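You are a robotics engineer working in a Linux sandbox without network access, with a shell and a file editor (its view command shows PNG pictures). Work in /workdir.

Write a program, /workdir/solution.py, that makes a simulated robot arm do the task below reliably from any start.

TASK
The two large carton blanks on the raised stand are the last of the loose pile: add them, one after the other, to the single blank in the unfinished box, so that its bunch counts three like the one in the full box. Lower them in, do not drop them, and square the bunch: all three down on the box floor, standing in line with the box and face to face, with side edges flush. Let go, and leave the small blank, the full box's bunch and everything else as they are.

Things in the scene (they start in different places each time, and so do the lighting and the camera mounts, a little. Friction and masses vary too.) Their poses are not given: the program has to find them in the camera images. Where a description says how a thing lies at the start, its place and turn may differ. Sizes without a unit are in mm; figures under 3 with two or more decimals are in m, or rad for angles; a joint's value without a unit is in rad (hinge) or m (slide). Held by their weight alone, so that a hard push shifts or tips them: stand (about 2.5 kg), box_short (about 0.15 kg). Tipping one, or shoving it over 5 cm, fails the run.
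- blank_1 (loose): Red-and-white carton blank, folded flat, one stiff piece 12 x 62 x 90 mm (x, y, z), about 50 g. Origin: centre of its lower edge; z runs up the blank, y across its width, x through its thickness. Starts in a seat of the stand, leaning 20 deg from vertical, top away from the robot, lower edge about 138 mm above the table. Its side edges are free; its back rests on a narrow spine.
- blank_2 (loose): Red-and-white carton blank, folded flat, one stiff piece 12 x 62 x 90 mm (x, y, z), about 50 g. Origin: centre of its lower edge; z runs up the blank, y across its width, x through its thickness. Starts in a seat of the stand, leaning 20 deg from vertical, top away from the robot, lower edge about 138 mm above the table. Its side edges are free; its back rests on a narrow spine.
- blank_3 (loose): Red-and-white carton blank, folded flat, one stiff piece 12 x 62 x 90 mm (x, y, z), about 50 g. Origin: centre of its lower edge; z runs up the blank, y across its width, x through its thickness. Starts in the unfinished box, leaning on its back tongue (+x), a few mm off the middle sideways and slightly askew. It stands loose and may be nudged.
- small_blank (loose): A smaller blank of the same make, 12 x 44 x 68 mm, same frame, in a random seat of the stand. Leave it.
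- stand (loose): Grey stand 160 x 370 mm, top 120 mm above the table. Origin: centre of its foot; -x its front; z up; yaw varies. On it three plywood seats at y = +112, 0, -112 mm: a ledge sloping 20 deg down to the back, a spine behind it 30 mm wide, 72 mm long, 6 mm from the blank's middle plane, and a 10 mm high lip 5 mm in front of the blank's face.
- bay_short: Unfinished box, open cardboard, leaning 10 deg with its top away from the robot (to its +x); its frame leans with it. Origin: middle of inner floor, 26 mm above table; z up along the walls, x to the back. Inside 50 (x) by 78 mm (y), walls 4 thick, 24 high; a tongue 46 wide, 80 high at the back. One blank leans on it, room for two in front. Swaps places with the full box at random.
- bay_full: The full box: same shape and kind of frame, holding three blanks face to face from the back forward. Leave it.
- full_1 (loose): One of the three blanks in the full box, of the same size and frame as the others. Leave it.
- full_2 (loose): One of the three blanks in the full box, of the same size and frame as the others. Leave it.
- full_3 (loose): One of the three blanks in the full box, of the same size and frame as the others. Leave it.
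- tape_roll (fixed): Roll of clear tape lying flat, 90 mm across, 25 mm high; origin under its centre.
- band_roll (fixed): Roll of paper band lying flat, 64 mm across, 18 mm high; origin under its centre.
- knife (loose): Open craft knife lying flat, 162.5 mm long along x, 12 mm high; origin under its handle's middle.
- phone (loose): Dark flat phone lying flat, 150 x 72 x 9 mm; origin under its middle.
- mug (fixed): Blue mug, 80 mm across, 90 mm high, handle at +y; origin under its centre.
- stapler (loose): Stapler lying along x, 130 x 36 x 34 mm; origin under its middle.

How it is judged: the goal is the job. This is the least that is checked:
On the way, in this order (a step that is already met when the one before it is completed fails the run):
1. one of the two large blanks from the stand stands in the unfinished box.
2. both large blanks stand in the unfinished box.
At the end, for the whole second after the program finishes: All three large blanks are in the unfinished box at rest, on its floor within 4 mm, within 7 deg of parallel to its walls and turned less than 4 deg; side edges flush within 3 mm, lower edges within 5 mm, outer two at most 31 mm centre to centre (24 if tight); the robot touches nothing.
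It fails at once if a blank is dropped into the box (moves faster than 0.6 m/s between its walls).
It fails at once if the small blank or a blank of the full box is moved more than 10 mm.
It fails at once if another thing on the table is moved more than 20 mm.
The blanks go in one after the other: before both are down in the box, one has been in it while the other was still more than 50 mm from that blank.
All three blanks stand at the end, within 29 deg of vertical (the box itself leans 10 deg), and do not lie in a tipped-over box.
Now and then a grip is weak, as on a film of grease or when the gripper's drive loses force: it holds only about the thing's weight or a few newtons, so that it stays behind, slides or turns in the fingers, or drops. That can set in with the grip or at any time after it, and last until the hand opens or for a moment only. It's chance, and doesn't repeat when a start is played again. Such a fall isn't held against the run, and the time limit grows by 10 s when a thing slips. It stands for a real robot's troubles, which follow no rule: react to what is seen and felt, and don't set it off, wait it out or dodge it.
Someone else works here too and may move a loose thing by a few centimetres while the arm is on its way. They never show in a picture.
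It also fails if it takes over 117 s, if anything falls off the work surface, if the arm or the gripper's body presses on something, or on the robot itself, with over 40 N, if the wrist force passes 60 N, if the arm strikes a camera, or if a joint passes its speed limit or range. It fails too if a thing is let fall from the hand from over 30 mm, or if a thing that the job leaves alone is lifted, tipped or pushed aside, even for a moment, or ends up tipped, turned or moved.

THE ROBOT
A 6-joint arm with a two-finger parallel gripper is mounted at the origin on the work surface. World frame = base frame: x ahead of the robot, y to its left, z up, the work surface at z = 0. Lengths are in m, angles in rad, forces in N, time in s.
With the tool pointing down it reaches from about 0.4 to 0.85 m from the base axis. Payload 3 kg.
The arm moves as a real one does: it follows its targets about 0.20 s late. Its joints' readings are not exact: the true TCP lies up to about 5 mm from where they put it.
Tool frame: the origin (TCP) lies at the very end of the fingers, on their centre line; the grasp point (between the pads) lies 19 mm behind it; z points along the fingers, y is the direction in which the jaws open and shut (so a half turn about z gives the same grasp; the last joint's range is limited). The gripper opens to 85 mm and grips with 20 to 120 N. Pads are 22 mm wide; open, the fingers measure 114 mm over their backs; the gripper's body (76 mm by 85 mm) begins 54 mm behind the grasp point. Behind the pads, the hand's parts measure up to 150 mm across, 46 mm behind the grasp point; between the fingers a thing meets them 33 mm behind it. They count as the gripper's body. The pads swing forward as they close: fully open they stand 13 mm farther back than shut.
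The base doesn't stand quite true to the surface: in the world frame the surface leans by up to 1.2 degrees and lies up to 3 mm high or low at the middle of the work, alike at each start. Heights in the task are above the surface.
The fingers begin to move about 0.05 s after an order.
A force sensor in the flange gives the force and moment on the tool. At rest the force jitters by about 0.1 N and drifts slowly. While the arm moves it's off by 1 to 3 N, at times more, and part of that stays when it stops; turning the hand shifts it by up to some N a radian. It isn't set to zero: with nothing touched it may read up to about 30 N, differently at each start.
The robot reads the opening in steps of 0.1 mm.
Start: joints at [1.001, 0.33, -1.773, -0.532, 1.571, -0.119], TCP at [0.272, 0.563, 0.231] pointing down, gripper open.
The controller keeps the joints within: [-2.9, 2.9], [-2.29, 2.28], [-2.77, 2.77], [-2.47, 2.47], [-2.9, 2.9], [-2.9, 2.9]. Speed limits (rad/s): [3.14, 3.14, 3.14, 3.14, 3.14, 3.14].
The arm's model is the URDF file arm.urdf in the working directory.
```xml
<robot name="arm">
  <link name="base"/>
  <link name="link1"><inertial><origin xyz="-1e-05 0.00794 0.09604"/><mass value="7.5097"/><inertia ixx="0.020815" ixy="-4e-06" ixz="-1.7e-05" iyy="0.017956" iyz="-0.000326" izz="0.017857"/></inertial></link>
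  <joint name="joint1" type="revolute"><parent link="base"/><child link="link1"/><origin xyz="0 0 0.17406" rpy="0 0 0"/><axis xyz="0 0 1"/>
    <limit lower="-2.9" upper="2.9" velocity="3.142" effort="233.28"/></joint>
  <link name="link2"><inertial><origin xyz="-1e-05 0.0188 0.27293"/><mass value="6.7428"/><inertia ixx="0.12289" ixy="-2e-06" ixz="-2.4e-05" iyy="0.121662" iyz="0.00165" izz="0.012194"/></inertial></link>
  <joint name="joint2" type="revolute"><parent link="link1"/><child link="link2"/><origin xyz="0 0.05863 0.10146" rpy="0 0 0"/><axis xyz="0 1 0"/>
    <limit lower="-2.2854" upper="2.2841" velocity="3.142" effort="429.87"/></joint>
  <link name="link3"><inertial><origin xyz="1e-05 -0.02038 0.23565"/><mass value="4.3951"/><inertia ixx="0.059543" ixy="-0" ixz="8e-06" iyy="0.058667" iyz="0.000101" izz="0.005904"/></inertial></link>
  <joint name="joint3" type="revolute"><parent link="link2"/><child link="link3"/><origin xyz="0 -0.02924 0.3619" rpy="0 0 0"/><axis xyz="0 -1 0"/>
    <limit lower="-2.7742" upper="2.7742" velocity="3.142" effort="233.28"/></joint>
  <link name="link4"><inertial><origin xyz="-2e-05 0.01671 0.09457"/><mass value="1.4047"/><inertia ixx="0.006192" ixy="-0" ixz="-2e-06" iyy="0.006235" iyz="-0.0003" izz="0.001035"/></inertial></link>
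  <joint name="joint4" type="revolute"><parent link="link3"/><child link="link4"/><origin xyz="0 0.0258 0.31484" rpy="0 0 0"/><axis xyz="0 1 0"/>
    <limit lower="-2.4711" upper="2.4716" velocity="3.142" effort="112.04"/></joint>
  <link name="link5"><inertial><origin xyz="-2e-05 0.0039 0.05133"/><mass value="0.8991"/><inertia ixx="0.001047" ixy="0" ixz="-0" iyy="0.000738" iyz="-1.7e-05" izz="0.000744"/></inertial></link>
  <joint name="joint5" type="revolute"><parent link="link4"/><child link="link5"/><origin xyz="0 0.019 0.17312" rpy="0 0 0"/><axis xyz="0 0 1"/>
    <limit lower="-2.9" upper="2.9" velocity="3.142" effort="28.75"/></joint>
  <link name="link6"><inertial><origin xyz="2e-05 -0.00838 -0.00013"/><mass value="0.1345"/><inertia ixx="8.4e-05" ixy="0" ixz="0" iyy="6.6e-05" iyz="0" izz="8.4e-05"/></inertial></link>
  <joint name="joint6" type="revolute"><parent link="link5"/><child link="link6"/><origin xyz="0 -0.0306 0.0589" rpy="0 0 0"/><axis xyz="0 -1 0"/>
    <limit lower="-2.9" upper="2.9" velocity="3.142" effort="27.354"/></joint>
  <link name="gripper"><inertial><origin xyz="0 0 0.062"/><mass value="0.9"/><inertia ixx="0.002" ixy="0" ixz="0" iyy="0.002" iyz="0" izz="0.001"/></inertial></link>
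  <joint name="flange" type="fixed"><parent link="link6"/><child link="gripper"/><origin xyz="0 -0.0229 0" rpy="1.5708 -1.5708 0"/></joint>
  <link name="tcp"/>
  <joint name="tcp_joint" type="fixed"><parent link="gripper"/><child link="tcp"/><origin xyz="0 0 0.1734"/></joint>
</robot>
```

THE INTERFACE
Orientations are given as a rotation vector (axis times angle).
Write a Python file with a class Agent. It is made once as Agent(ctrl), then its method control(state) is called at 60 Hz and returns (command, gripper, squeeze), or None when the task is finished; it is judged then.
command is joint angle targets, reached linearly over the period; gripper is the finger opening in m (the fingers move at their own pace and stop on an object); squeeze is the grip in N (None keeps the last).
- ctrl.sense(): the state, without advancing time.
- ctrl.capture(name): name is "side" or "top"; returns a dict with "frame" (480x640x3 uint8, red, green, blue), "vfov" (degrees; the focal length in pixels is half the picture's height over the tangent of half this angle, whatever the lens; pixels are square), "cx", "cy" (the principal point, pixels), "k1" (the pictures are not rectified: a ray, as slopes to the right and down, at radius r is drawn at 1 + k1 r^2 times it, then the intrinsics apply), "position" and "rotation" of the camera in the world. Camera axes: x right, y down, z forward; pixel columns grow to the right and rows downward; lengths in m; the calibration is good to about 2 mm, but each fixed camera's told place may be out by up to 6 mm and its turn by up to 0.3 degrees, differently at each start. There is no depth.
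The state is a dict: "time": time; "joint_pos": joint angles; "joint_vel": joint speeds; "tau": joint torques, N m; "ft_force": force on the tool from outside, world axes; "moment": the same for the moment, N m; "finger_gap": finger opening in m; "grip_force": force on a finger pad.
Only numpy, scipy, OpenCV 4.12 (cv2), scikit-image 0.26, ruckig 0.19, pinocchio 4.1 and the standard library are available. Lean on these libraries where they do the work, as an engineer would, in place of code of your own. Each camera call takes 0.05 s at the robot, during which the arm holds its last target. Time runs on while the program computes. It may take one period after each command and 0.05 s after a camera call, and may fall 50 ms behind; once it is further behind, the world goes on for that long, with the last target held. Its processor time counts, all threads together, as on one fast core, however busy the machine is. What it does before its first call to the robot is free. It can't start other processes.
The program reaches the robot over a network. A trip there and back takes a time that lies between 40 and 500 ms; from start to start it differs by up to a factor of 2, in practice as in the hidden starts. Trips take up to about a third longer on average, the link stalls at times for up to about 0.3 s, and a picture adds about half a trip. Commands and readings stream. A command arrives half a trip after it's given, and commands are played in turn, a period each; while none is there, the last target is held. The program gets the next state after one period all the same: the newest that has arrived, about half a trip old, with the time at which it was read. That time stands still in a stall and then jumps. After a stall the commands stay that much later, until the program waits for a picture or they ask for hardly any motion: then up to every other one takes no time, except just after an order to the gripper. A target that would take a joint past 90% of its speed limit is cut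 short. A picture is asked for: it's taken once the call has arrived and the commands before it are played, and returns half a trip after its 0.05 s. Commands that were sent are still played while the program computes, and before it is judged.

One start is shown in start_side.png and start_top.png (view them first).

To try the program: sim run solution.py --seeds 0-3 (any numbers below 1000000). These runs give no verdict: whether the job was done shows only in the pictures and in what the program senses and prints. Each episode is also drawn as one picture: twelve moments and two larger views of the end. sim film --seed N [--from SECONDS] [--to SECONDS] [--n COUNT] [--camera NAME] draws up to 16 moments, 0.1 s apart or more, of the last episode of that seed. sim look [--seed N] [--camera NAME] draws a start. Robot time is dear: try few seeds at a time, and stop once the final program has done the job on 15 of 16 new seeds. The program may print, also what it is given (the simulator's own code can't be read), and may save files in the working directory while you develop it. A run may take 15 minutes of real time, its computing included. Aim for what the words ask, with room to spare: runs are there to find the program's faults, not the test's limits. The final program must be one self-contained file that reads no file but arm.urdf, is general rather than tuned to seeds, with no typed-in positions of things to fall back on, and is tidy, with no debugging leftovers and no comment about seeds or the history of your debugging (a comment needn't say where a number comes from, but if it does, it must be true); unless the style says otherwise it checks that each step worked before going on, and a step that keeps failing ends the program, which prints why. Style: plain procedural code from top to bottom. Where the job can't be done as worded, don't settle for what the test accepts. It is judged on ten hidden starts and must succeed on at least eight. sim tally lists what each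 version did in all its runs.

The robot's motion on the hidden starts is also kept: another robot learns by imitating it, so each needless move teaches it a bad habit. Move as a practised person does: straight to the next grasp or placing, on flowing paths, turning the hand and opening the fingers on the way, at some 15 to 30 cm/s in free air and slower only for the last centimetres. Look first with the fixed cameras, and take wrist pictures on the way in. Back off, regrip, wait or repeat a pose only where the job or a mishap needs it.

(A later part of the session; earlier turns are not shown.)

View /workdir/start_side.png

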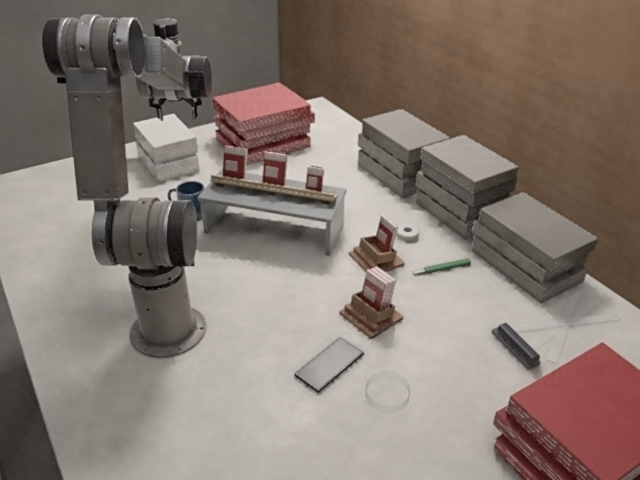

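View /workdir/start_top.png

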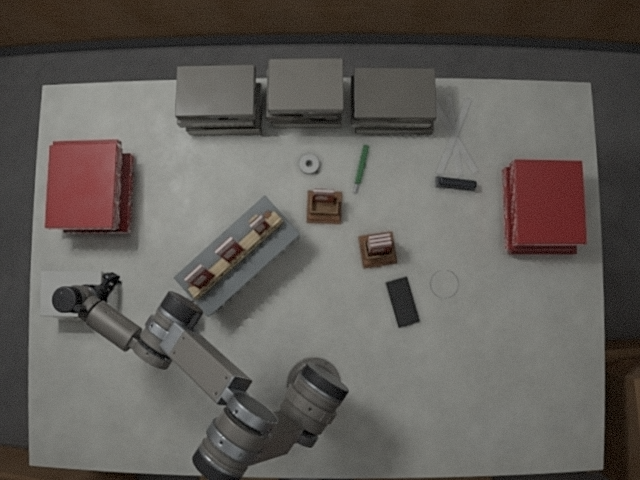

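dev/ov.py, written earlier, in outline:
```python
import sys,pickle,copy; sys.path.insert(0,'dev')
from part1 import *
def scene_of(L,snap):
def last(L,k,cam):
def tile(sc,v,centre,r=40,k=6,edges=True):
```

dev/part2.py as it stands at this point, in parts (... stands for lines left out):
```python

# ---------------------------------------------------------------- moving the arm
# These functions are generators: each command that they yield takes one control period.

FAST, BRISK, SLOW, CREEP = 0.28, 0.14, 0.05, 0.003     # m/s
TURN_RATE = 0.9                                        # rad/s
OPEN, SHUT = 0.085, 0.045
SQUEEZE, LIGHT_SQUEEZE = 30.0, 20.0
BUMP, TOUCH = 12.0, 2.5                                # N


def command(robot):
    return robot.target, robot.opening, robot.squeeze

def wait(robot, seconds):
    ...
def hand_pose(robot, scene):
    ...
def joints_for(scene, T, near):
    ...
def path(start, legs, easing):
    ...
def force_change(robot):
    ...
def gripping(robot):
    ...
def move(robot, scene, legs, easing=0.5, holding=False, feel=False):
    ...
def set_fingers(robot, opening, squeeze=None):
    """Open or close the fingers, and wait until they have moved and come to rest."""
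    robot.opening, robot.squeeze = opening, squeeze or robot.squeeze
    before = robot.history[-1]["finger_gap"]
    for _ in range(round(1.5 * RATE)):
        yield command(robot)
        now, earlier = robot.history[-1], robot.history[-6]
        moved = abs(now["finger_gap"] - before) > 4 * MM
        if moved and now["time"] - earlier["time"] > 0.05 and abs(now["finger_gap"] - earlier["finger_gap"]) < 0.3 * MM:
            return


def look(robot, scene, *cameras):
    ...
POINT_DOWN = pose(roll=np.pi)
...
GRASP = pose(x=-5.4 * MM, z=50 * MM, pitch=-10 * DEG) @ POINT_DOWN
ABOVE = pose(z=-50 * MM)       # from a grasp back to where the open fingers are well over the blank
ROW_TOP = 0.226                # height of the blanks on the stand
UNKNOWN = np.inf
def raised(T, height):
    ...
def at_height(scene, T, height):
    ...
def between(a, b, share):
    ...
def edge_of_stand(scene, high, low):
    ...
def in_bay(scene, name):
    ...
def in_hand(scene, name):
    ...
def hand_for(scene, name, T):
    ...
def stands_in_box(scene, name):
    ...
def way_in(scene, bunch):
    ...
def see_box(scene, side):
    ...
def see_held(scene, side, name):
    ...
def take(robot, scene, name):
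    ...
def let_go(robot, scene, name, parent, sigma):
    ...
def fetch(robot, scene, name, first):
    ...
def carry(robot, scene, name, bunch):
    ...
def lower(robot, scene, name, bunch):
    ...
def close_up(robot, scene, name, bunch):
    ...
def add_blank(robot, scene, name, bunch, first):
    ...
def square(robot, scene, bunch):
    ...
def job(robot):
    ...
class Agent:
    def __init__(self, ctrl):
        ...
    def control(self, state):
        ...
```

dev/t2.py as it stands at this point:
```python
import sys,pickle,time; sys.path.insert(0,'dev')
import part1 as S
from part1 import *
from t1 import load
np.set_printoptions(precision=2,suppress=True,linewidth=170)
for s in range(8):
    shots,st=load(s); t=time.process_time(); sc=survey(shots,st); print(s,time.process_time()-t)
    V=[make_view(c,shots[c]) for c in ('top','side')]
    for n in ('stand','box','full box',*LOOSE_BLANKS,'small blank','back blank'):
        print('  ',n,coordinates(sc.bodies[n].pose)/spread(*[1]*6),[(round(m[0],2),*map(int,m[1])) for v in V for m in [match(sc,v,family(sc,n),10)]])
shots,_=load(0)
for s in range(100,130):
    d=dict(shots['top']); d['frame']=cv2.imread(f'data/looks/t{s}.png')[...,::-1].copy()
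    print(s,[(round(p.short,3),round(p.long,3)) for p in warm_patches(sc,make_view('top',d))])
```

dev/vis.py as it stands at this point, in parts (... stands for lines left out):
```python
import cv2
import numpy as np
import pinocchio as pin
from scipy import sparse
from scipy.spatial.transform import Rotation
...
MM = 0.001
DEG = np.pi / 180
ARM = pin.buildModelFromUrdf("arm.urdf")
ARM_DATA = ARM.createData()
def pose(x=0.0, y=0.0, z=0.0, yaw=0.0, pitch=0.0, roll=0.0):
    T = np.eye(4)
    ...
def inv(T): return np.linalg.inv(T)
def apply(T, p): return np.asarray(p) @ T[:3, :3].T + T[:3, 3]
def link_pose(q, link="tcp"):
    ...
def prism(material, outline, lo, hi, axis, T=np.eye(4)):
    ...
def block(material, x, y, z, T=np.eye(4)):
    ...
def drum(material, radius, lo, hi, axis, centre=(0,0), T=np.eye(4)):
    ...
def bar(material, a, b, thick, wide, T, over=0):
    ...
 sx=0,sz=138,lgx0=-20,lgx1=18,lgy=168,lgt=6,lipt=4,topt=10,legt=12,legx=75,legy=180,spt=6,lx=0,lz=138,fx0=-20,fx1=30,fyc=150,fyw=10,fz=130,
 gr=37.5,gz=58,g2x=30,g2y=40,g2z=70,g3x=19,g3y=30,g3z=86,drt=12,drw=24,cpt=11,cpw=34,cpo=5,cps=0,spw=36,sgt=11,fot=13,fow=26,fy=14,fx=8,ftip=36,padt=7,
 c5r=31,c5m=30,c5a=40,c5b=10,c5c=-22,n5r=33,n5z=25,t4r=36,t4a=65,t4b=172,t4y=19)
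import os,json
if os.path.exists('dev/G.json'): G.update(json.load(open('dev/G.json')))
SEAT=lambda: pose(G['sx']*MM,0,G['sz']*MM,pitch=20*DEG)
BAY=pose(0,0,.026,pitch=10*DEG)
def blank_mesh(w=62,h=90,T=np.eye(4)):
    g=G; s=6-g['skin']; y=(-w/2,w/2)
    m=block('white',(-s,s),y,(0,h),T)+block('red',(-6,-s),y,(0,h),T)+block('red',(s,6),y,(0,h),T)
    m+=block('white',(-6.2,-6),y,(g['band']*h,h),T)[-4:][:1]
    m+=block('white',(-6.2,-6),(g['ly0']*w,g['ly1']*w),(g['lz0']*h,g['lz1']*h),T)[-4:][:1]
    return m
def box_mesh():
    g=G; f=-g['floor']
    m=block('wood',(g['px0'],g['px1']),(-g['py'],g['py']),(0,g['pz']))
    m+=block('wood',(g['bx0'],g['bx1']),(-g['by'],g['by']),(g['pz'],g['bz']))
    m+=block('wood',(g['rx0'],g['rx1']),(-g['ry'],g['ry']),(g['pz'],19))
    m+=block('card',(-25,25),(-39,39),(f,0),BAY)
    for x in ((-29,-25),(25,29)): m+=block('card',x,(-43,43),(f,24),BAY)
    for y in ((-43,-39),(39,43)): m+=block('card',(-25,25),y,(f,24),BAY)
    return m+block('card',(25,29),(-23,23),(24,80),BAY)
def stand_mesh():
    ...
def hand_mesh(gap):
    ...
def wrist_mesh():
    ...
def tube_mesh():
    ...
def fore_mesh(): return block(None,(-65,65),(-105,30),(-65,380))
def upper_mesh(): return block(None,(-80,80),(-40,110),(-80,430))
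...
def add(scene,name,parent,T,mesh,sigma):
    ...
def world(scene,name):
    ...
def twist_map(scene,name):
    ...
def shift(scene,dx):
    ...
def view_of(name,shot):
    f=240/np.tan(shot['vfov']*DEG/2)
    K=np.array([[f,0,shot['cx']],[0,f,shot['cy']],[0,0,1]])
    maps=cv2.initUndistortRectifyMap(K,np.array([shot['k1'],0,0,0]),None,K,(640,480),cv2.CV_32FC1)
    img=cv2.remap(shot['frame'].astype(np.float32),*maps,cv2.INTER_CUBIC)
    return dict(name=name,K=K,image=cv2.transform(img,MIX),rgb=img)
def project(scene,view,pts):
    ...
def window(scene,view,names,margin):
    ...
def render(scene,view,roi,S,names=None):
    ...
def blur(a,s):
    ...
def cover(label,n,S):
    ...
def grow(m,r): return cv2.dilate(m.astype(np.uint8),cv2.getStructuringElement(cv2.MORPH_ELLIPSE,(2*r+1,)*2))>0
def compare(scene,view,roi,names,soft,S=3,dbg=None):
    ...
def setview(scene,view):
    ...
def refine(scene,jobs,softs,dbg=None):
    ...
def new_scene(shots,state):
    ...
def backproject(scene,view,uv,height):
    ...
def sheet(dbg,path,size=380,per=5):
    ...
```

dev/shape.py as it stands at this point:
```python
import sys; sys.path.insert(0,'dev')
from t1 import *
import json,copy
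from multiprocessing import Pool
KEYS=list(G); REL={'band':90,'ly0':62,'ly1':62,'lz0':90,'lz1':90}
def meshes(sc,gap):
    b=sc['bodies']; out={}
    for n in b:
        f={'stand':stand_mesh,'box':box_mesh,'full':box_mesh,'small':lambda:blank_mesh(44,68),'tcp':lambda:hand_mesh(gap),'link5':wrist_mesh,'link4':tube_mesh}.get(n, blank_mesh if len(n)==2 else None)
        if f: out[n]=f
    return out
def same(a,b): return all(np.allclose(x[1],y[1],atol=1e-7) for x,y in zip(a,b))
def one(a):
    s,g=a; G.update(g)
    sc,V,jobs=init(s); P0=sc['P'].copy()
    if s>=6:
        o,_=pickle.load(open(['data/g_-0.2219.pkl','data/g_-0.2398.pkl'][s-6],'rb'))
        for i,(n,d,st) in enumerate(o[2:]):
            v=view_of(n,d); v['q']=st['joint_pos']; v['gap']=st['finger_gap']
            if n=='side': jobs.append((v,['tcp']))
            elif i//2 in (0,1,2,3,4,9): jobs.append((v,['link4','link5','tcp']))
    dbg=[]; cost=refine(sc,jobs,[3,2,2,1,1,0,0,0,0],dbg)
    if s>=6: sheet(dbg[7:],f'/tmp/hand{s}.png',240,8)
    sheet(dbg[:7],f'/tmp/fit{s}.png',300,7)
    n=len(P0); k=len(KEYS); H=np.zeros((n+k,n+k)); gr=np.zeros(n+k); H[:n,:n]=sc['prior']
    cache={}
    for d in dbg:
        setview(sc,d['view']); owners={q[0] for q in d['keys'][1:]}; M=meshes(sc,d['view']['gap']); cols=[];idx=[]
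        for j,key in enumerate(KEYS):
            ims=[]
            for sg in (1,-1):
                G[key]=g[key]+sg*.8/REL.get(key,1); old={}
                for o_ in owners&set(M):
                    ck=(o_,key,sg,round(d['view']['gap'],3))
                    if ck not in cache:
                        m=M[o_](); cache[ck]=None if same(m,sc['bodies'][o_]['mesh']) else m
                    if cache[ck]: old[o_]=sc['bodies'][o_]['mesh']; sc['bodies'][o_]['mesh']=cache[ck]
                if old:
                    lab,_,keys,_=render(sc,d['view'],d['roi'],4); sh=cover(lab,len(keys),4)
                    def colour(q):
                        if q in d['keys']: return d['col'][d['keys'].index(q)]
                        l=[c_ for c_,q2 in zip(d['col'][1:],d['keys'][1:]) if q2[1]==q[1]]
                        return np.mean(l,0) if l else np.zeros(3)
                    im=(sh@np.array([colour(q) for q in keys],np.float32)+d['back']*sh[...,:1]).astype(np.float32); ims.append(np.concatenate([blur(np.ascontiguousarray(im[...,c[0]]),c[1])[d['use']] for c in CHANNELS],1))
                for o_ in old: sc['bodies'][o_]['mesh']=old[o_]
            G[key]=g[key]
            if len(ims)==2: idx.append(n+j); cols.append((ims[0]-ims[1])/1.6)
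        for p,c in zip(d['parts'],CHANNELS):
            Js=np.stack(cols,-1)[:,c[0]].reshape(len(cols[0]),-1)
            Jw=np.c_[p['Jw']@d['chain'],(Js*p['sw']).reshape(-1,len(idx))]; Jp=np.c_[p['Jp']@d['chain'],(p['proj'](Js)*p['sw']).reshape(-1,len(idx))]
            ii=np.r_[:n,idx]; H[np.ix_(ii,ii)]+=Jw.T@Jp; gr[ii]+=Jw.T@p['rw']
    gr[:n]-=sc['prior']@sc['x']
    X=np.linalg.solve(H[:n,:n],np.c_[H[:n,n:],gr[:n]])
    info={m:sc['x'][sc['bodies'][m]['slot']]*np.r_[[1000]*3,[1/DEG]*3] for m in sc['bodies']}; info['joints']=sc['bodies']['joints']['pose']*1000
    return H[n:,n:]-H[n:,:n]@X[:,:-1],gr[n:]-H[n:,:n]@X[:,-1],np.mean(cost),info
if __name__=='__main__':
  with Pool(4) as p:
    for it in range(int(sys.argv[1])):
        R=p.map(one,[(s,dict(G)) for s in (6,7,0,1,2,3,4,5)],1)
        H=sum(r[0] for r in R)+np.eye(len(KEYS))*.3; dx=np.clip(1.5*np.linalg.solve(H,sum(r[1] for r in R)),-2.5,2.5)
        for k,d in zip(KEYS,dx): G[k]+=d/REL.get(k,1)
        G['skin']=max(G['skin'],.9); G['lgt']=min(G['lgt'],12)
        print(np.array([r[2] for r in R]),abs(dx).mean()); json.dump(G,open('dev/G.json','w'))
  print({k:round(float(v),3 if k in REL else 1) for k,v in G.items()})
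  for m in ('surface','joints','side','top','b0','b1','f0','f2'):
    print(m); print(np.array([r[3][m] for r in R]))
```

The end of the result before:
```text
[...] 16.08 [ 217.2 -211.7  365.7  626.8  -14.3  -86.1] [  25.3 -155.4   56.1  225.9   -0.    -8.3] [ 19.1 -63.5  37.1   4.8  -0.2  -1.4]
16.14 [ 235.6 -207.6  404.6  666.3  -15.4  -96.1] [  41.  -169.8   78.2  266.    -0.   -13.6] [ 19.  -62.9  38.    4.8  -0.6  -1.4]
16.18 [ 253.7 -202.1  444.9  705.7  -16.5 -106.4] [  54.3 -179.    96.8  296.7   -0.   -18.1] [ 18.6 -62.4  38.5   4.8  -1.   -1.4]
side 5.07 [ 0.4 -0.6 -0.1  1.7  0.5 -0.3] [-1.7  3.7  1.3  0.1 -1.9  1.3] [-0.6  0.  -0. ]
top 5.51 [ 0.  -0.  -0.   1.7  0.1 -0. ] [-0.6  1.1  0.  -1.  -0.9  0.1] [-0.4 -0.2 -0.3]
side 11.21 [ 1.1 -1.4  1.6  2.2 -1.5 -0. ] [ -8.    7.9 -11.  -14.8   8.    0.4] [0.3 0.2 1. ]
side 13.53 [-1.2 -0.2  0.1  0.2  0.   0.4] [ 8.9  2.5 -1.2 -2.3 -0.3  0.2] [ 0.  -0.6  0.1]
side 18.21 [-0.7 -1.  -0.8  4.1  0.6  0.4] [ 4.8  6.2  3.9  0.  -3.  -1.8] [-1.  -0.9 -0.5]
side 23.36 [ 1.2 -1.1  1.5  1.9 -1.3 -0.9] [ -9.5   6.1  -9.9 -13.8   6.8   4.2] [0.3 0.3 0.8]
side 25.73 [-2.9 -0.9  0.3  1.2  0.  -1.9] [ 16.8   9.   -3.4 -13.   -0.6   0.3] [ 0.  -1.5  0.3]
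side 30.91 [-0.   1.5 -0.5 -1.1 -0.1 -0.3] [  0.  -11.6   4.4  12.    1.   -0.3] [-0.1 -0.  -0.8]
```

```bash
cd /workdir; python3 - <<'E'
s=open('dev/part2.py').read()
s=s.replace('''abs(now["finger_gap"] - earlier["finger_gap"]) < 0.3 * MM:
            return
''','''abs(now["finger_gap"] - earlier["finger_gap"]) < 0.3 * MM:
            break
    robot.history.extend([robot.history[-1]] * robot.history.maxlen)
''').replace("SQUEEZE, LIGHT_SQUEEZE = 30.0, 20.0","SQUEEZE, LIGHT_SQUEEZE = 20.0, 20.0")
open('dev/part2.py','w').write(s)
E
cat > dev/closeup.py <<'E'

def job(robot):
    shots = {camera: robot.ctrl.capture(camera) for camera in ("top", "side")}
    scene = survey(shots, robot.ctrl.sense()); name=LOOSE_BLANKS[0]
    yield from fetch(robot, scene, name, True)
    yield from carry(robot, scene, name, ['back blank'])
    side, = yield from look(robot, scene, "side"); see_held(scene,side,name)
    for p in [(.42,-.38,.42,-40,0),(.2,-.6,.58,60,0),(.2,-.6,.58,20,0),(.2,-.6,.58,-25,0),(.2,-.6,.58,-70,0),(.2,-.6,.58,-115,0),(.5,-.2,.45,-25,-35)]:
        print((yield from move(robot,scene,[(pose(*p[:3],0,p[4]*DEG,p[3]*DEG)@POINT_DOWN,FAST)])))
        yield from wait(robot,.4)
        yield from look(robot,scene,'side','top'); DEBUG(scene,'close',name)
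    yield from move(robot,scene,[(pose(.40,.03,.27,0,0,.1)@POINT_DOWN,FAST)])
    yield from set_fingers(robot,OPEN)
    yield from move(robot,scene,[(pose(.35,.35,.3,0,0,.7)@POINT_DOWN,FAST)])
    yield from look(robot,scene,'side','top'); DEBUG(scene,'dropped',name)
E
cat dev/part1.py dev/part2.py dev/closeup.py dev/shim.py > try.py; sim run try.py --seeds 5-5; python3 - <<'E'
import sys; sys.path.insert(0,'dev')
from ov import *
L=pickle.load(open('data/r_32060.pkl','rb')); T=[]
for s in L['snaps']:
    if s[0]=='close':
        sc=scene_of(L,s); T.append(tile(sc,last(L,s[2],'side'),apply(world(sc,s[1]),[0,0,.05]),60,4,False))
T.append(tile(sc,last(L,99,'top'),np.array([.4,.03,0]),60,4,False))
save(T)
E
```

View /tmp/ov.png

```text
seed 5: ran (40.15 s, 2.88 s of it while the program computed)
  peaks (forces smoothed over 0.04 s; joint_speed as a share of its limit): {'wrist_N': 7.34, 'joint_speed': 0.52}
  printed:
    4.4 fetch [-0.5  0.6 50.6 -0.3 -0.1 -0. ] stand [-23.4 281.1  45.6] box [  64.9 -295.3  -17. ]
    11.2 held 0.96 slip [-1.1  0.1  0.5  0.1  0.4 -0.8] bay [ -0.4   3.6 109.1  -0.1   0.6  -1. ]
    None
    14.2 close [-225.2 -133.9  318.1    3.6    1.   -23.1] hand [ 0.6  0.1  0.6  0.1  0.4 -0.8] box [  65.7 -295.6  -17.2]
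    None
    18.1 close [-393.7 -414.   452.2  -10.1    8.3   74.7] hand [ 0.6  0.1  0.6  0.1  0.4 -0.8] box [  65.7 -295.6  -17.2]
    None
    20.8 close [-396.1 -412.3  451.7   -6.4    2.5   35.6] hand [ 0.6  0.1  0.6  0.1  0.4 -0.8] box [  65.7 -295.6  -17.2]
    None
    23.6 close [-396.6 -409.   451.6    1.     0.3   -8.5] hand [ 0.6  0.1  0.6  0.1  0.4 -0.8] box [  65.7 -295.6  -17.2]
    None
    26.4 close [-394.9 -406.2  451.9    7.8    3.9  -52.7] hand [ 0.6  0.1  0.6  0.1  0.4 -0.8] box [  65.7 -295.6  -17.2]
    None
    29.2 close [-392.  -405.6  452.4   10.2   11.3  -96.7] hand [ 0.6  0.1  0.6  0.1  0.4 -0.8] box [  65.7 -295.6  -17.2]
    None
    32.9 close [-180.2   56.8  361.2    1.8  -34.7   -9.4] hand [ 0.6  0.1  0.6  0.1  0.4 -0.8] box [  65.7 -295.6  -17.2]
    37.8 dropped [-479.9  536.4  145.1   -8.7    5.1   55.3] hand [ 0.6  0.1  0.6  0.1  0.4 -0.8] box [  65.7 -295.6  -17.2]
    data/r_32060.pkl
seed 5 drawn, picture: /workdir/pics/film_14_5.png
1 run
```

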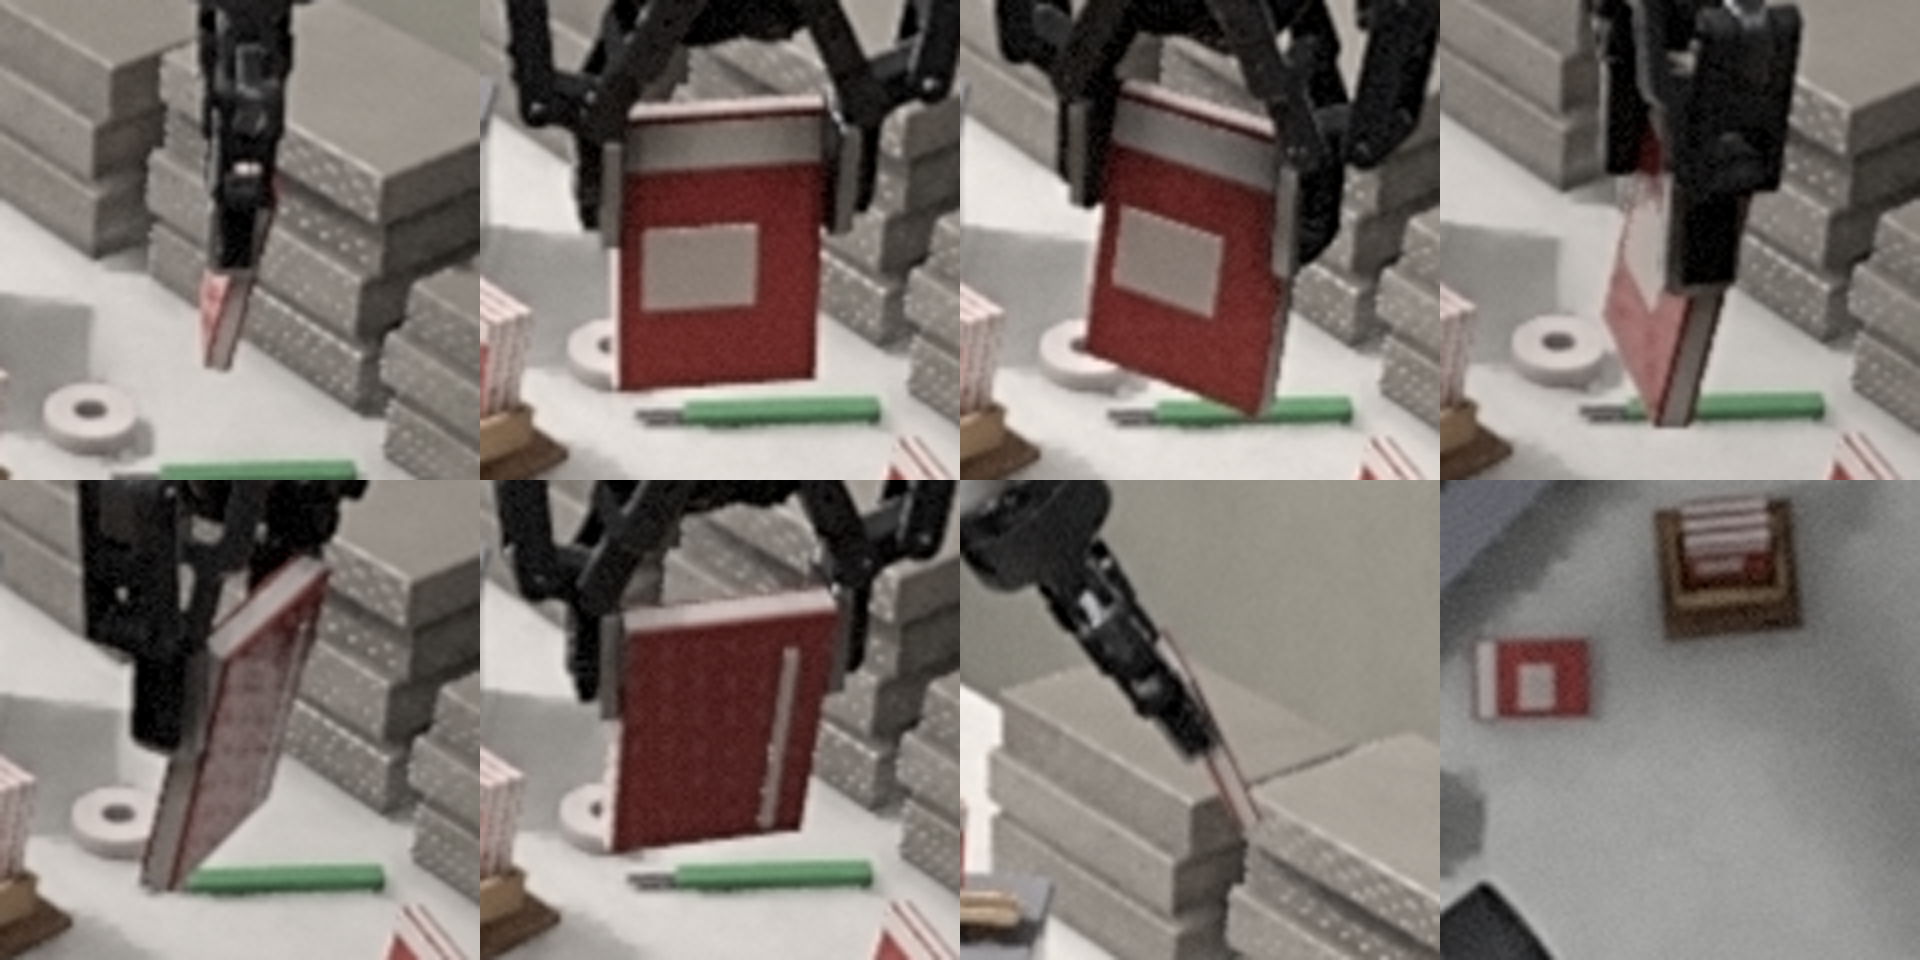

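```bash
cd /workdir; export OPENBLAS_NUM_THREADS=1; python3 - <<'E'
s=open('dev/vis.py').read()
a=s.index("def blank_mesh"); b=s.index("def box_mesh")
s=s[:a]+'''def blank_mesh(w=62,h=90,T=np.eye(4)):
    g=G; s=6-g['skin']; y=(-w/2,w/2); d=g['dec']; c=g['core']
    m=block('white',(-s,s),(y[0]-c,y[1]+c),(0,h+g['corez']),T)+block('red',(-6,-s),y,(0,h),T)+block('red',(s,6),y,(0,h),T)
    m+=block('white',(-6-d,-6),(y[0]+g['bin'],y[1]-g['bin']),(g['band']*h,h-g['btop']),T)
    m+=block('white',(-6-d,-6),(g['ly0']*w,g['ly1']*w),(g['lz0']*h,g['lz1']*h),T)
    m+=block('white',(6,6.2),(g['sy0']*w/62,g['sy1']*w/62),(g['sz0']*h/90,g['sz1']*h/90),T)
    return m
'''+s[b:]
s=s.replace("G=dict(","G=dict(dec=.9,core=0,corez=0,bin=0,btop=.5,sy0=17,sy1=21,sz0=5,sz1=85,")
open('dev/vis.py','w').write(s)
s=open('dev/shape.py').read()
s=s.replace("sc,V,jobs=init(s); P0=sc['P'].copy()\n    if s>=6:","""sc,V,jobs=init(5 if s==8 else s)
    if s==8:
        L=pickle.load(open('data/r_32060.pkl','rb')); sn=[x for x in L['snaps'] if x[0]=='close']
        add(sc,'h0','tcp',sn[0][3]['left blank'][1],blank_mesh(),[.003,.0005,.003,.01,.02,.02])
        for i,x in enumerate(sn):
            for n,d,st in L['shots'][x[2]-2:x[2]]:
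                v=view_of(n,d); v['q']=st['joint_pos']; v['gap']=st['finger_gap']
                if n=='side': jobs.append((v,['tcp','h0']))
                elif i in (0,6): jobs.append((v,['link4','link5','tcp','h0']))
    P0=sc['P'].copy()
    if s in (6,7):""")
s=s.replace("(6,7,0,1,2,3,4,5)","(8,6,7,0,1,2,3,4)").replace("G['skin']=max(G['skin'],.9);","G['skin']=max(G['skin'],.9); G['dec']=max(G['dec'],.15);")
s=s.replace("G[key]=g[key]+sg*.8/REL.get(key,1)","G[key]=g[key]+sg*.8/REL.get(key,1); G['dec']=max(G['dec'],.05)")
s=s.replace("    return H[n:,n:]","    if s==8: print('in hand',desc(inv(pose(-.0054,0,.05,pitch=-10*DEG,roll=np.pi))@inv(sc['bodies']['h0']['pose'])))\n    return H[n:,n:]")
s=s.replace("'f0','f2')","'f0')")
open('dev/shape.py','w').write(s)
E
python3 dev/shape.py 7
```

View /tmp/hand8.png

```text
in hand [ 0.68 -0.09  2.76 -0.28 -0.02 -0.32]
in hand [ 0.65 -0.04  2.65 -0.28 -0.01 -0.33]
in hand [ 0.64 -0.04  2.63 -0.28 -0.02 -0.34]
in hand [ 0.77 -0.3   2.91 -0.31 -0.17 -0.23]
in hand [ 0.63 -0.06  2.63 -0.29  0.01 -0.34]
in hand [ 0.64 -0.04  2.65 -0.28 -0.01 -0.34]
in hand [ 0.64 -0.05  2.63 -0.28 -0.02 -0.34]
[0.3  0.21 0.24 0.27 0.26 0.25 0.29 0.24] 0.23199486322429425
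[0.3  0.21 0.24 0.26 0.25 0.24 0.28 0.24] 0.10290119795981989
[0.29 0.21 0.24 0.26 0.25 0.24 0.28 0.24] 0.06820314542397873
[0.29 0.21 0.24 0.26 0.25 0.24 0.28 0.24] 0.04169720827073037
[0.29 0.21 0.24 0.26 0.25 0.24 0.28 0.24] 0.0339263323418008
[0.29 0.21 0.24 0.26 0.25 0.24 0.28 0.24] 0.028381991686345014
[0.29 0.21 0.24 0.26 0.25 0.24 0.28 0.24] 0.0245206469594687
{'dec': 1.9, 'core': 0.0, 'corez': 0.6, 'bin': 1.0, 'btop': 1.0, 'sy0': 16.6, 'sy1': 20.4, 'sz0': 4.3, 'sz1': 78.5, 'skin': 2.0, 'band': 0.819, 'ly0': -0.176, 'ly1': 0.386, 'lz0': 0.316, 'lz1': 0.616, 'px0': -52.3, 'px1': 52.6, 'py': 55.0, 'pz': 8.8, 'bx0': -41.2, 'bx1': -28.0, 'by': 50.0, 'bz': 22.3, 'rx0': -33.5, 'rx1': 26.6, 'ry': 53.1, 'floor': 3.8, 'sx': 0.0, 'sz': 137.5, 'lgx0': -19.1, 'lgx1': 25.2, 'lgy': 174.0, 'lgt': 7.4, 'lipt': 7.7, 'topt': 9.9, 'legt': 12.2, 'legx': 74.0, 'legy': 180.9, 'spt': 8.0, 'lx': -0.3, 'lz': 138.9, 'fx0': -15.1, 'fx1': 35.1, 'fyc': 150.3, 'fyw': 11.2, 'fz': 132.4, 'gr': 36.4, 'gz': 44.2, 'g2x': 16.1, 'g2y': 34.3, 'g2z': 73.4, 'g3x': 16.2, 'g3y': 30.1, 'g3z': 95.3, 'drt': 8.5, 'drw': 9.1, 'cpt': 10.9, 'cpw': 23.9, 'cpo': 3.5, 'cps': -0.1, 'spw': 22.6, 'sgt': 12.0, 'fot': 12.5, 'fow': 11.8, 'fy': 12.7, 'fx': 7.3, 'ftip': 29.7, 'padt': 6.1, 'c5r': 29.9, 'c5m': 32.4, 'c5a': 63.8, 'c5b': 28.4, 'c5c': -22.4, 'n5r': 30.7, 'n5z': 27.5, 't4r': 33.0, 't4a': 59.0, 't4b': 172.1, 't4y': 19.5}
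surface
[[ 0.    0.   -3.98  0.58  0.28  0.  ]
 [ 0.    0.   -0.99  0.68  0.09  0.  ]
 [-0.    0.   -0.61  0.7   0.58 -0.  ]
 [-0.   -0.   -1.34  0.71  0.49  0.  ]
 [ 0.   -0.   -2.96  0.45  0.49  0.  ]
 [-0.    0.   -1.66  0.45  0.39  0.  ]
 [-0.    0.   -1.96  0.33  0.69 -0.  ]
 [ 0.   -0.   -2.58  0.58  0.1   0.  ]]
joints
[[-3.13  3.99  1.97  4.14  8.53 -1.03]
 [-2.37  3.24  2.37  4.65  4.04  0.63]
 [-1.39  5.73  1.4   2.94  3.55 -1.19]
 [ 0.12  2.97 -0.35  0.4   3.   -0.34]
 [ 0.01  1.14  0.14  0.38  1.07 -0.55]
 [ 0.86  1.61  0.78  0.01  2.13 -1.43]
 [-0.27  1.65  0.02  0.1   0.34 -1.  ]
 [-1.36  1.06 -0.2  -0.23  2.79  0.67]]
side
[[ 0.01 -5.73  0.35 -0.35  0.16 -0.07]
 [ 3.98  0.85 -2.59 -0.11 -0.22  0.15]
 [ 3.58 -0.27 -0.51  0.02  0.05  0.02]
 [-2.25 -6.62 -7.71 -0.12  0.13 -0.2 ]
 [ 0.83 -0.72 -5.28  0.1  -0.15 -0.12]
 [-4.35 -5.04 -7.02 -0.41 -0.02 -0.04]
 [ 1.71 -4.59 -7.97 -0.04 -0.18  0.07]
 [ 0.48 -0.46 -1.04  0.05  0.12 -0.21]]
top
[[  0.47   2.08  -5.54   0.16  -0.06  -0.26]
 [  2.24  -2.56  -1.94  -0.02  -0.17   0.03]
 [ -1.87  -5.42  -3.95  -0.27  -0.01   0.02]
 [  7.37   6.46  -2.05   0.04  -0.19  -0.22]
 [  3.54  -0.46  -5.91   0.18   0.22   0.1 ]
 [  7.97   6.66   0.55   0.04  -0.31  -0.2 ]
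 [  0.78   6.29  -2.07   0.16  -0.17   0.09]
 [  2.96  -1.18 -11.92  -0.01   0.1   -0.13]]
b0
[[ 0.42  5.37 -0.09  0.03 -0.37 -0.53]
 [ 0.68  4.32 -0.28 -0.07 -0.25 -1.22]
 [ 1.13  4.87 -0.39 -0.03 -0.49 -1.55]
 [ 0.68  5.63 -0.13  0.11 -0.56  0.02]
 [ 0.38 -1.47  0.05 -0.07 -0.49 -0.1 ]
 [ 0.24  1.72 -0.13 -0.14 -0.6  -2.56]
 [-0.01  3.95  0.16  0.18 -0.21  0.68]
 [ 0.26  4.5  -0.12 -0.03 -0.12 -1.59]]
b1
[[ 0.17  2.38  0.53 -0.18 -0.11  0.03]
 [ 0.34 -3.05  0.65 -0.07 -0.06 -0.58]
 [ 0.22 -0.11  0.22 -0.18  0.22 -1.14]
 [ 0.03  3.94  0.57 -0.18 -0.37  0.43]
 [ 0.31  0.95  0.93  0.   -0.36  0.2 ]
 [-0.2  -0.07  0.34 -0.18 -0.11 -1.86]
 [ 0.04 -3.92  0.5  -0.11 -0.13 -1.49]
 [ 0.1  -1.17  0.38 -0.02  0.27 -0.19]]
f0
[[-0.37  0.74  0.06 -0.01 -0.11 -0.53]
 [-0.9   0.93  0.11  0.09  0.16 -0.24]
 [ 0.2   1.38  0.26  0.1   0.24  0.07]
 [-0.91  0.79  0.11  0.02  0.29 -0.46]
 [-1.53  1.93  0.07  0.12  0.36  0.24]
 [-0.22 -0.64 -0.09  0.04 -0.14 -0.02]
 [-0.34  2.24  0.07  0.03  0.12  0.45]
 [-0.94  1.15  0.15  0.08  0.16  0.22]]
```

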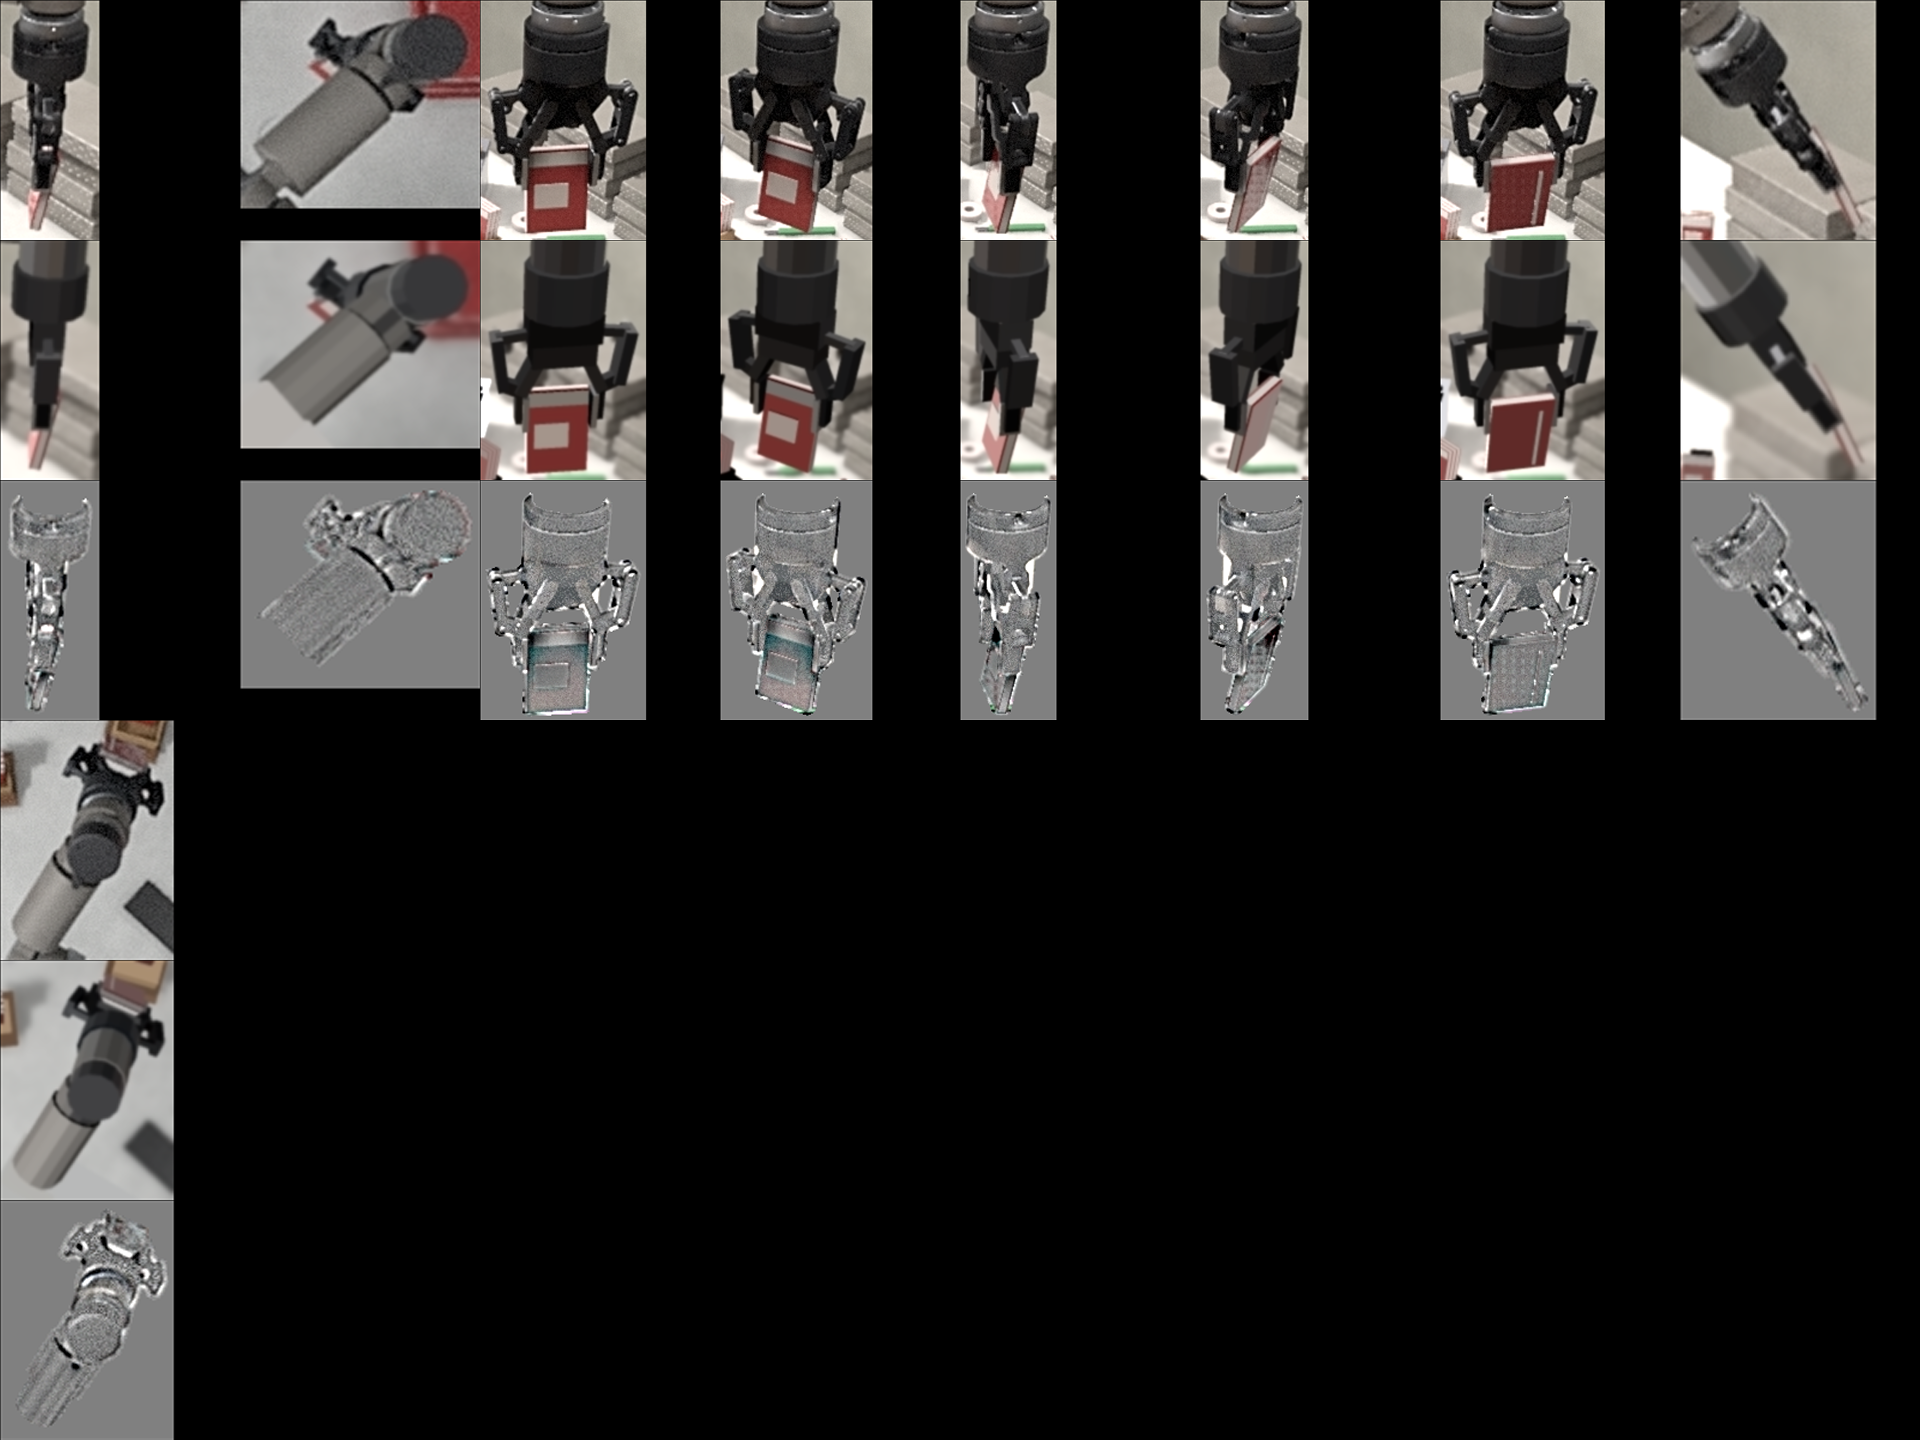

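```bash
cd /workdir; export OPENBLAS_NUM_THREADS=1; cp dev/G.json dev/G_lin1.json; python3 - <<'E'
s=open('dev/vis.py').read()
s=s.replace("d=g['dec']","d=.4").replace("dec=.9,","dec=.9,")
s=s.replace("(g['band']*h,h-g['btop']),T)","(g['band']*h,h-g['btop']),T)[2:3]").replace("(g['lz0']*h,g['lz1']*h),T)\n","(g['lz0']*h,g['lz1']*h),T)[2:3]\n")
s=s.replace("img=cv2.remap(shot['frame'].astype(np.float32),","fr=shot['frame'].astype(np.float32); m=np.float32(np.median(fr[150:350,200:450])); gam=float(os.environ.get('GAM',1)); fr=m*(fr/m)**gam\n    img=cv2.remap(fr,")
open('dev/vis.py','w').write(s)
E
python3 -c "
import sys; sys.path.insert(0,'dev')
from vis import *
print([f[2] for f in blank_mesh()[18:20]])"
for g in 1 2; do cp dev/G_lin1.json dev/G.json; GAM=$g python3 dev/shape.py 4 > /tmp/o$g.txt; cp dev/G.json dev/G_g$g.json; sed -n '4p;8,27p' /tmp/o$g.txt; grep -A8 '^b1' /tmp/o$g.txt; done
```

```text
[array([-1.,  0.,  0.]), array([-1.,  0.,  0.])]
in hand [ 0.85 -0.06  2.47 -0.3  -0.27 -0.18]
[0.3  0.21 0.24 0.27 0.26 0.25 0.29 0.24] 0.05116450522837568
{'dec': 1.9, 'core': 0.0, 'corez': 0.6, 'bin': 0.5, 'btop': 0.8, 'sy0': 16.7, 'sy1': 20.5, 'sz0': 4.3, 'sz1': 78.2, 'skin': 2.0, 'band': 0.81, 'ly0': -0.182, 'ly1': 0.396, 'lz0': 0.307, 'lz1': 0.619, 'px0': -52.3, 'px1': 52.6, 'py': 54.9, 'pz': 8.8, 'bx0': -41.2, 'bx1': -28.0, 'by': 50.0, 'bz': 22.3, 'rx0': -33.6, 'rx1': 26.7, 'ry': 53.1, 'floor': 3.8, 'sx': 0.0, 'sz': 137.5, 'lgx0': -19.1, 'lgx1': 25.0, 'lgy': 174.0, 'lgt': 7.4, 'lipt': 7.9, 'topt': 10.0, 'legt': 12.2, 'legx': 74.0, 'legy': 180.8, 'spt': 7.9, 'lx': -0.1, 'lz': 138.6, 'fx0': -15.0, 'fx1': 35.1, 'fyc': 150.2, 'fyw': 11.2, 'fz': 132.2, 'gr': 36.4, 'gz': 44.1, 'g2x': 13.4, 'g2y': 34.9, 'g2z': 75.1, 'g3x': 16.9, 'g3y': 29.7, 'g3z': 94.8, 'drt': 8.5, 'drw': 9.0, 'cpt': 10.9, 'cpw': 23.9, 'cpo': 3.5, 'cps': -0.0, 'spw': 22.7, 'sgt': 12.0, 'fot': 12.5, 'fow': 11.8, 'fy': 12.7, 'fx': 7.3, 'ftip': 29.7, 'padt': 6.2, 'c5r': 29.9, 'c5m': 32.5, 'c5a': 64.0,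 'c5b': 28.6, 'c5c': -22.2, 'n5r': 30.7, 'n5z': 27.5, 't4r': 33.0, 't4a': 59.0, 't4b': 172.0, 't4y': 19.5}
surface
[[ 0.    0.   -3.51  0.62  0.3   0.  ]
 [ 0.    0.   -0.9   0.71  0.1   0.  ]
 [-0.    0.   -0.52  0.72  0.57 -0.  ]
 [-0.   -0.   -1.35  0.71  0.5   0.  ]
 [ 0.   -0.   -2.77  0.42  0.48  0.  ]
 [-0.    0.   -1.48  0.45  0.35  0.  ]
 [-0.    0.   -1.83  0.32  0.68 -0.  ]
 [ 0.   -0.   -2.27  0.59  0.06  0.  ]]
joints
[[-3.09  4.45  2.69  5.34  8.79 -0.89]
 [-2.39  3.25  2.4   5.07  3.95  0.85]
 [-1.35  5.71  1.57  3.1   3.63 -0.8 ]
 [ 0.32  3.02 -0.4   0.4   2.84 -0.37]
 [-0.02  1.24  0.    0.43  1.14 -0.48]
 [ 0.88  1.76  0.61  0.12  2.19 -1.52]
 [-0.17  1.72 -0.04  0.09  0.43 -1.05]
 [-1.13  1.3  -0.5  -0.03  3.    0.51]]
b1
[[ 0.09  2.35  0.68 -0.24 -0.08 -0.27]
 [ 0.28 -3.2   0.76 -0.08 -0.25 -0.7 ]
 [ 0.29 -0.14  0.25 -0.15  0.09 -0.88]
 [-0.16  3.88  0.74 -0.21 -0.39  0.41]
 [ 0.25  0.93  1.08 -0.01 -0.56  0.26]
 [-0.09 -0.13  0.43 -0.15 -0.22 -1.63]
 [ 0.23 -3.97  0.64 -0.12 -0.27 -1.15]
 [ 0.06 -1.18  0.43 -0.02  0.16  0.28]]
in hand [ 0.88 -0.02  2.66 -0.38 -0.16 -0.2 ]
[0.47 0.31 0.32 0.75 0.62 0.53 0.6  0.6 ] 0.08203552406299565
{'dec': 1.9, 'core': -0.2, 'corez': 0.8, 'bin': 0.7, 'btop': 0.8, 'sy0': 17.0, 'sy1': 20.0, 'sz0': 5.1, 'sz1': 78.3, 'skin': 2.3, 'band': 0.82, 'ly0': -0.18, 'ly1': 0.387, 'lz0': 0.318, 'lz1': 0.621, 'px0': -52.5, 'px1': 53.6, 'py': 55.5, 'pz': 9.2, 'bx0': -41.3, 'bx1': -29.2, 'by': 50.1, 'bz': 23.1, 'rx0': -36.2, 'rx1': 28.9, 'ry': 53.9, 'floor': 3.2, 'sx': 0.0, 'sz': 137.5, 'lgx0': -18.5, 'lgx1': 25.1, 'lgy': 173.4, 'lgt': 6.4, 'lipt': 7.3, 'topt': 9.7, 'legt': 12.7, 'legx': 74.0, 'legy': 181.1, 'spt': 8.3, 'lx': -0.6, 'lz': 138.7, 'fx0': -14.3, 'fx1': 35.7, 'fyc': 150.5, 'fyw': 11.1, 'fz': 132.5, 'gr': 36.6, 'gz': 44.2, 'g2x': 12.8, 'g2y': 35.6, 'g2z': 75.9, 'g3x': 17.2, 'g3y': 29.9, 'g3z': 95.0, 'drt': 9.1, 'drw': 9.0, 'cpt': 11.1, 'cpw': 24.8, 'cpo': 3.6, 'cps': -0.2, 'spw': 23.8, 'sgt': 12.5, 'fot': 12.9, 'fow':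 12.0, 'fy': 12.7, 'fx': 7.6, 'ftip': 29.6, 'padt': 6.0, 'c5r': 30.1, 'c5m': 32.6, 'c5a': 63.7, 'c5b': 27.8, 'c5c': -22.1, 'n5r': 30.6, 'n5z': 27.1, 't4r': 33.3, 't4a': 59.0, 't4b': 171.6, 't4y': 19.6}
surface
[[ 0.    0.   -3.33  0.57  0.43  0.  ]
 [ 0.    0.   -1.41  0.67  0.1   0.  ]
 [-0.   -0.   -0.51  0.73  0.62  0.  ]
 [-0.   -0.   -1.19  0.69  0.51  0.  ]
 [ 0.   -0.   -1.26  0.25  0.67  0.  ]
 [-0.   -0.   -1.36  0.54  0.54  0.  ]
 [-0.    0.   -2.34  0.35  0.9  -0.  ]
 [ 0.   -0.   -2.52  0.69  0.18  0.  ]]
joints
[[-2.85  1.25  0.17  4.63  5.54 -1.45]
 [-2.55  2.56  0.11  4.14  2.41 -0.12]
 [-1.34  4.4   0.1   2.99  2.21 -2.27]
 [ 1.7   3.26 -0.54  0.47  1.43 -1.68]
 [-0.54  1.57 -0.45  0.39 -0.6  -1.05]
 [ 1.6   2.02  0.69  0.05  1.23 -1.93]
 [-0.27  1.51 -0.17  0.58 -1.88 -1.64]
 [-1.2   1.65 -0.64  0.34  1.33  1.54]]
b1
[[ 0.15  2.24  0.79 -0.26 -0.51  0.31]
 [ 0.25 -3.12  1.   -0.08 -0.39 -0.38]
 [-0.15  0.15  0.08 -0.14  0.16 -0.43]
 [-0.14  3.9   0.84 -0.15 -0.69  0.4 ]
 [ 0.13  0.29  1.06  0.14 -0.75  0.08]
 [-0.42 -0.02  0.04 -0.2  -0.35 -0.9 ]
 [-0.28 -3.9   0.35  0.02 -0.4  -0.51]
 [-0.28 -1.29  0.48 -0.01  0.14  0.32]]
```

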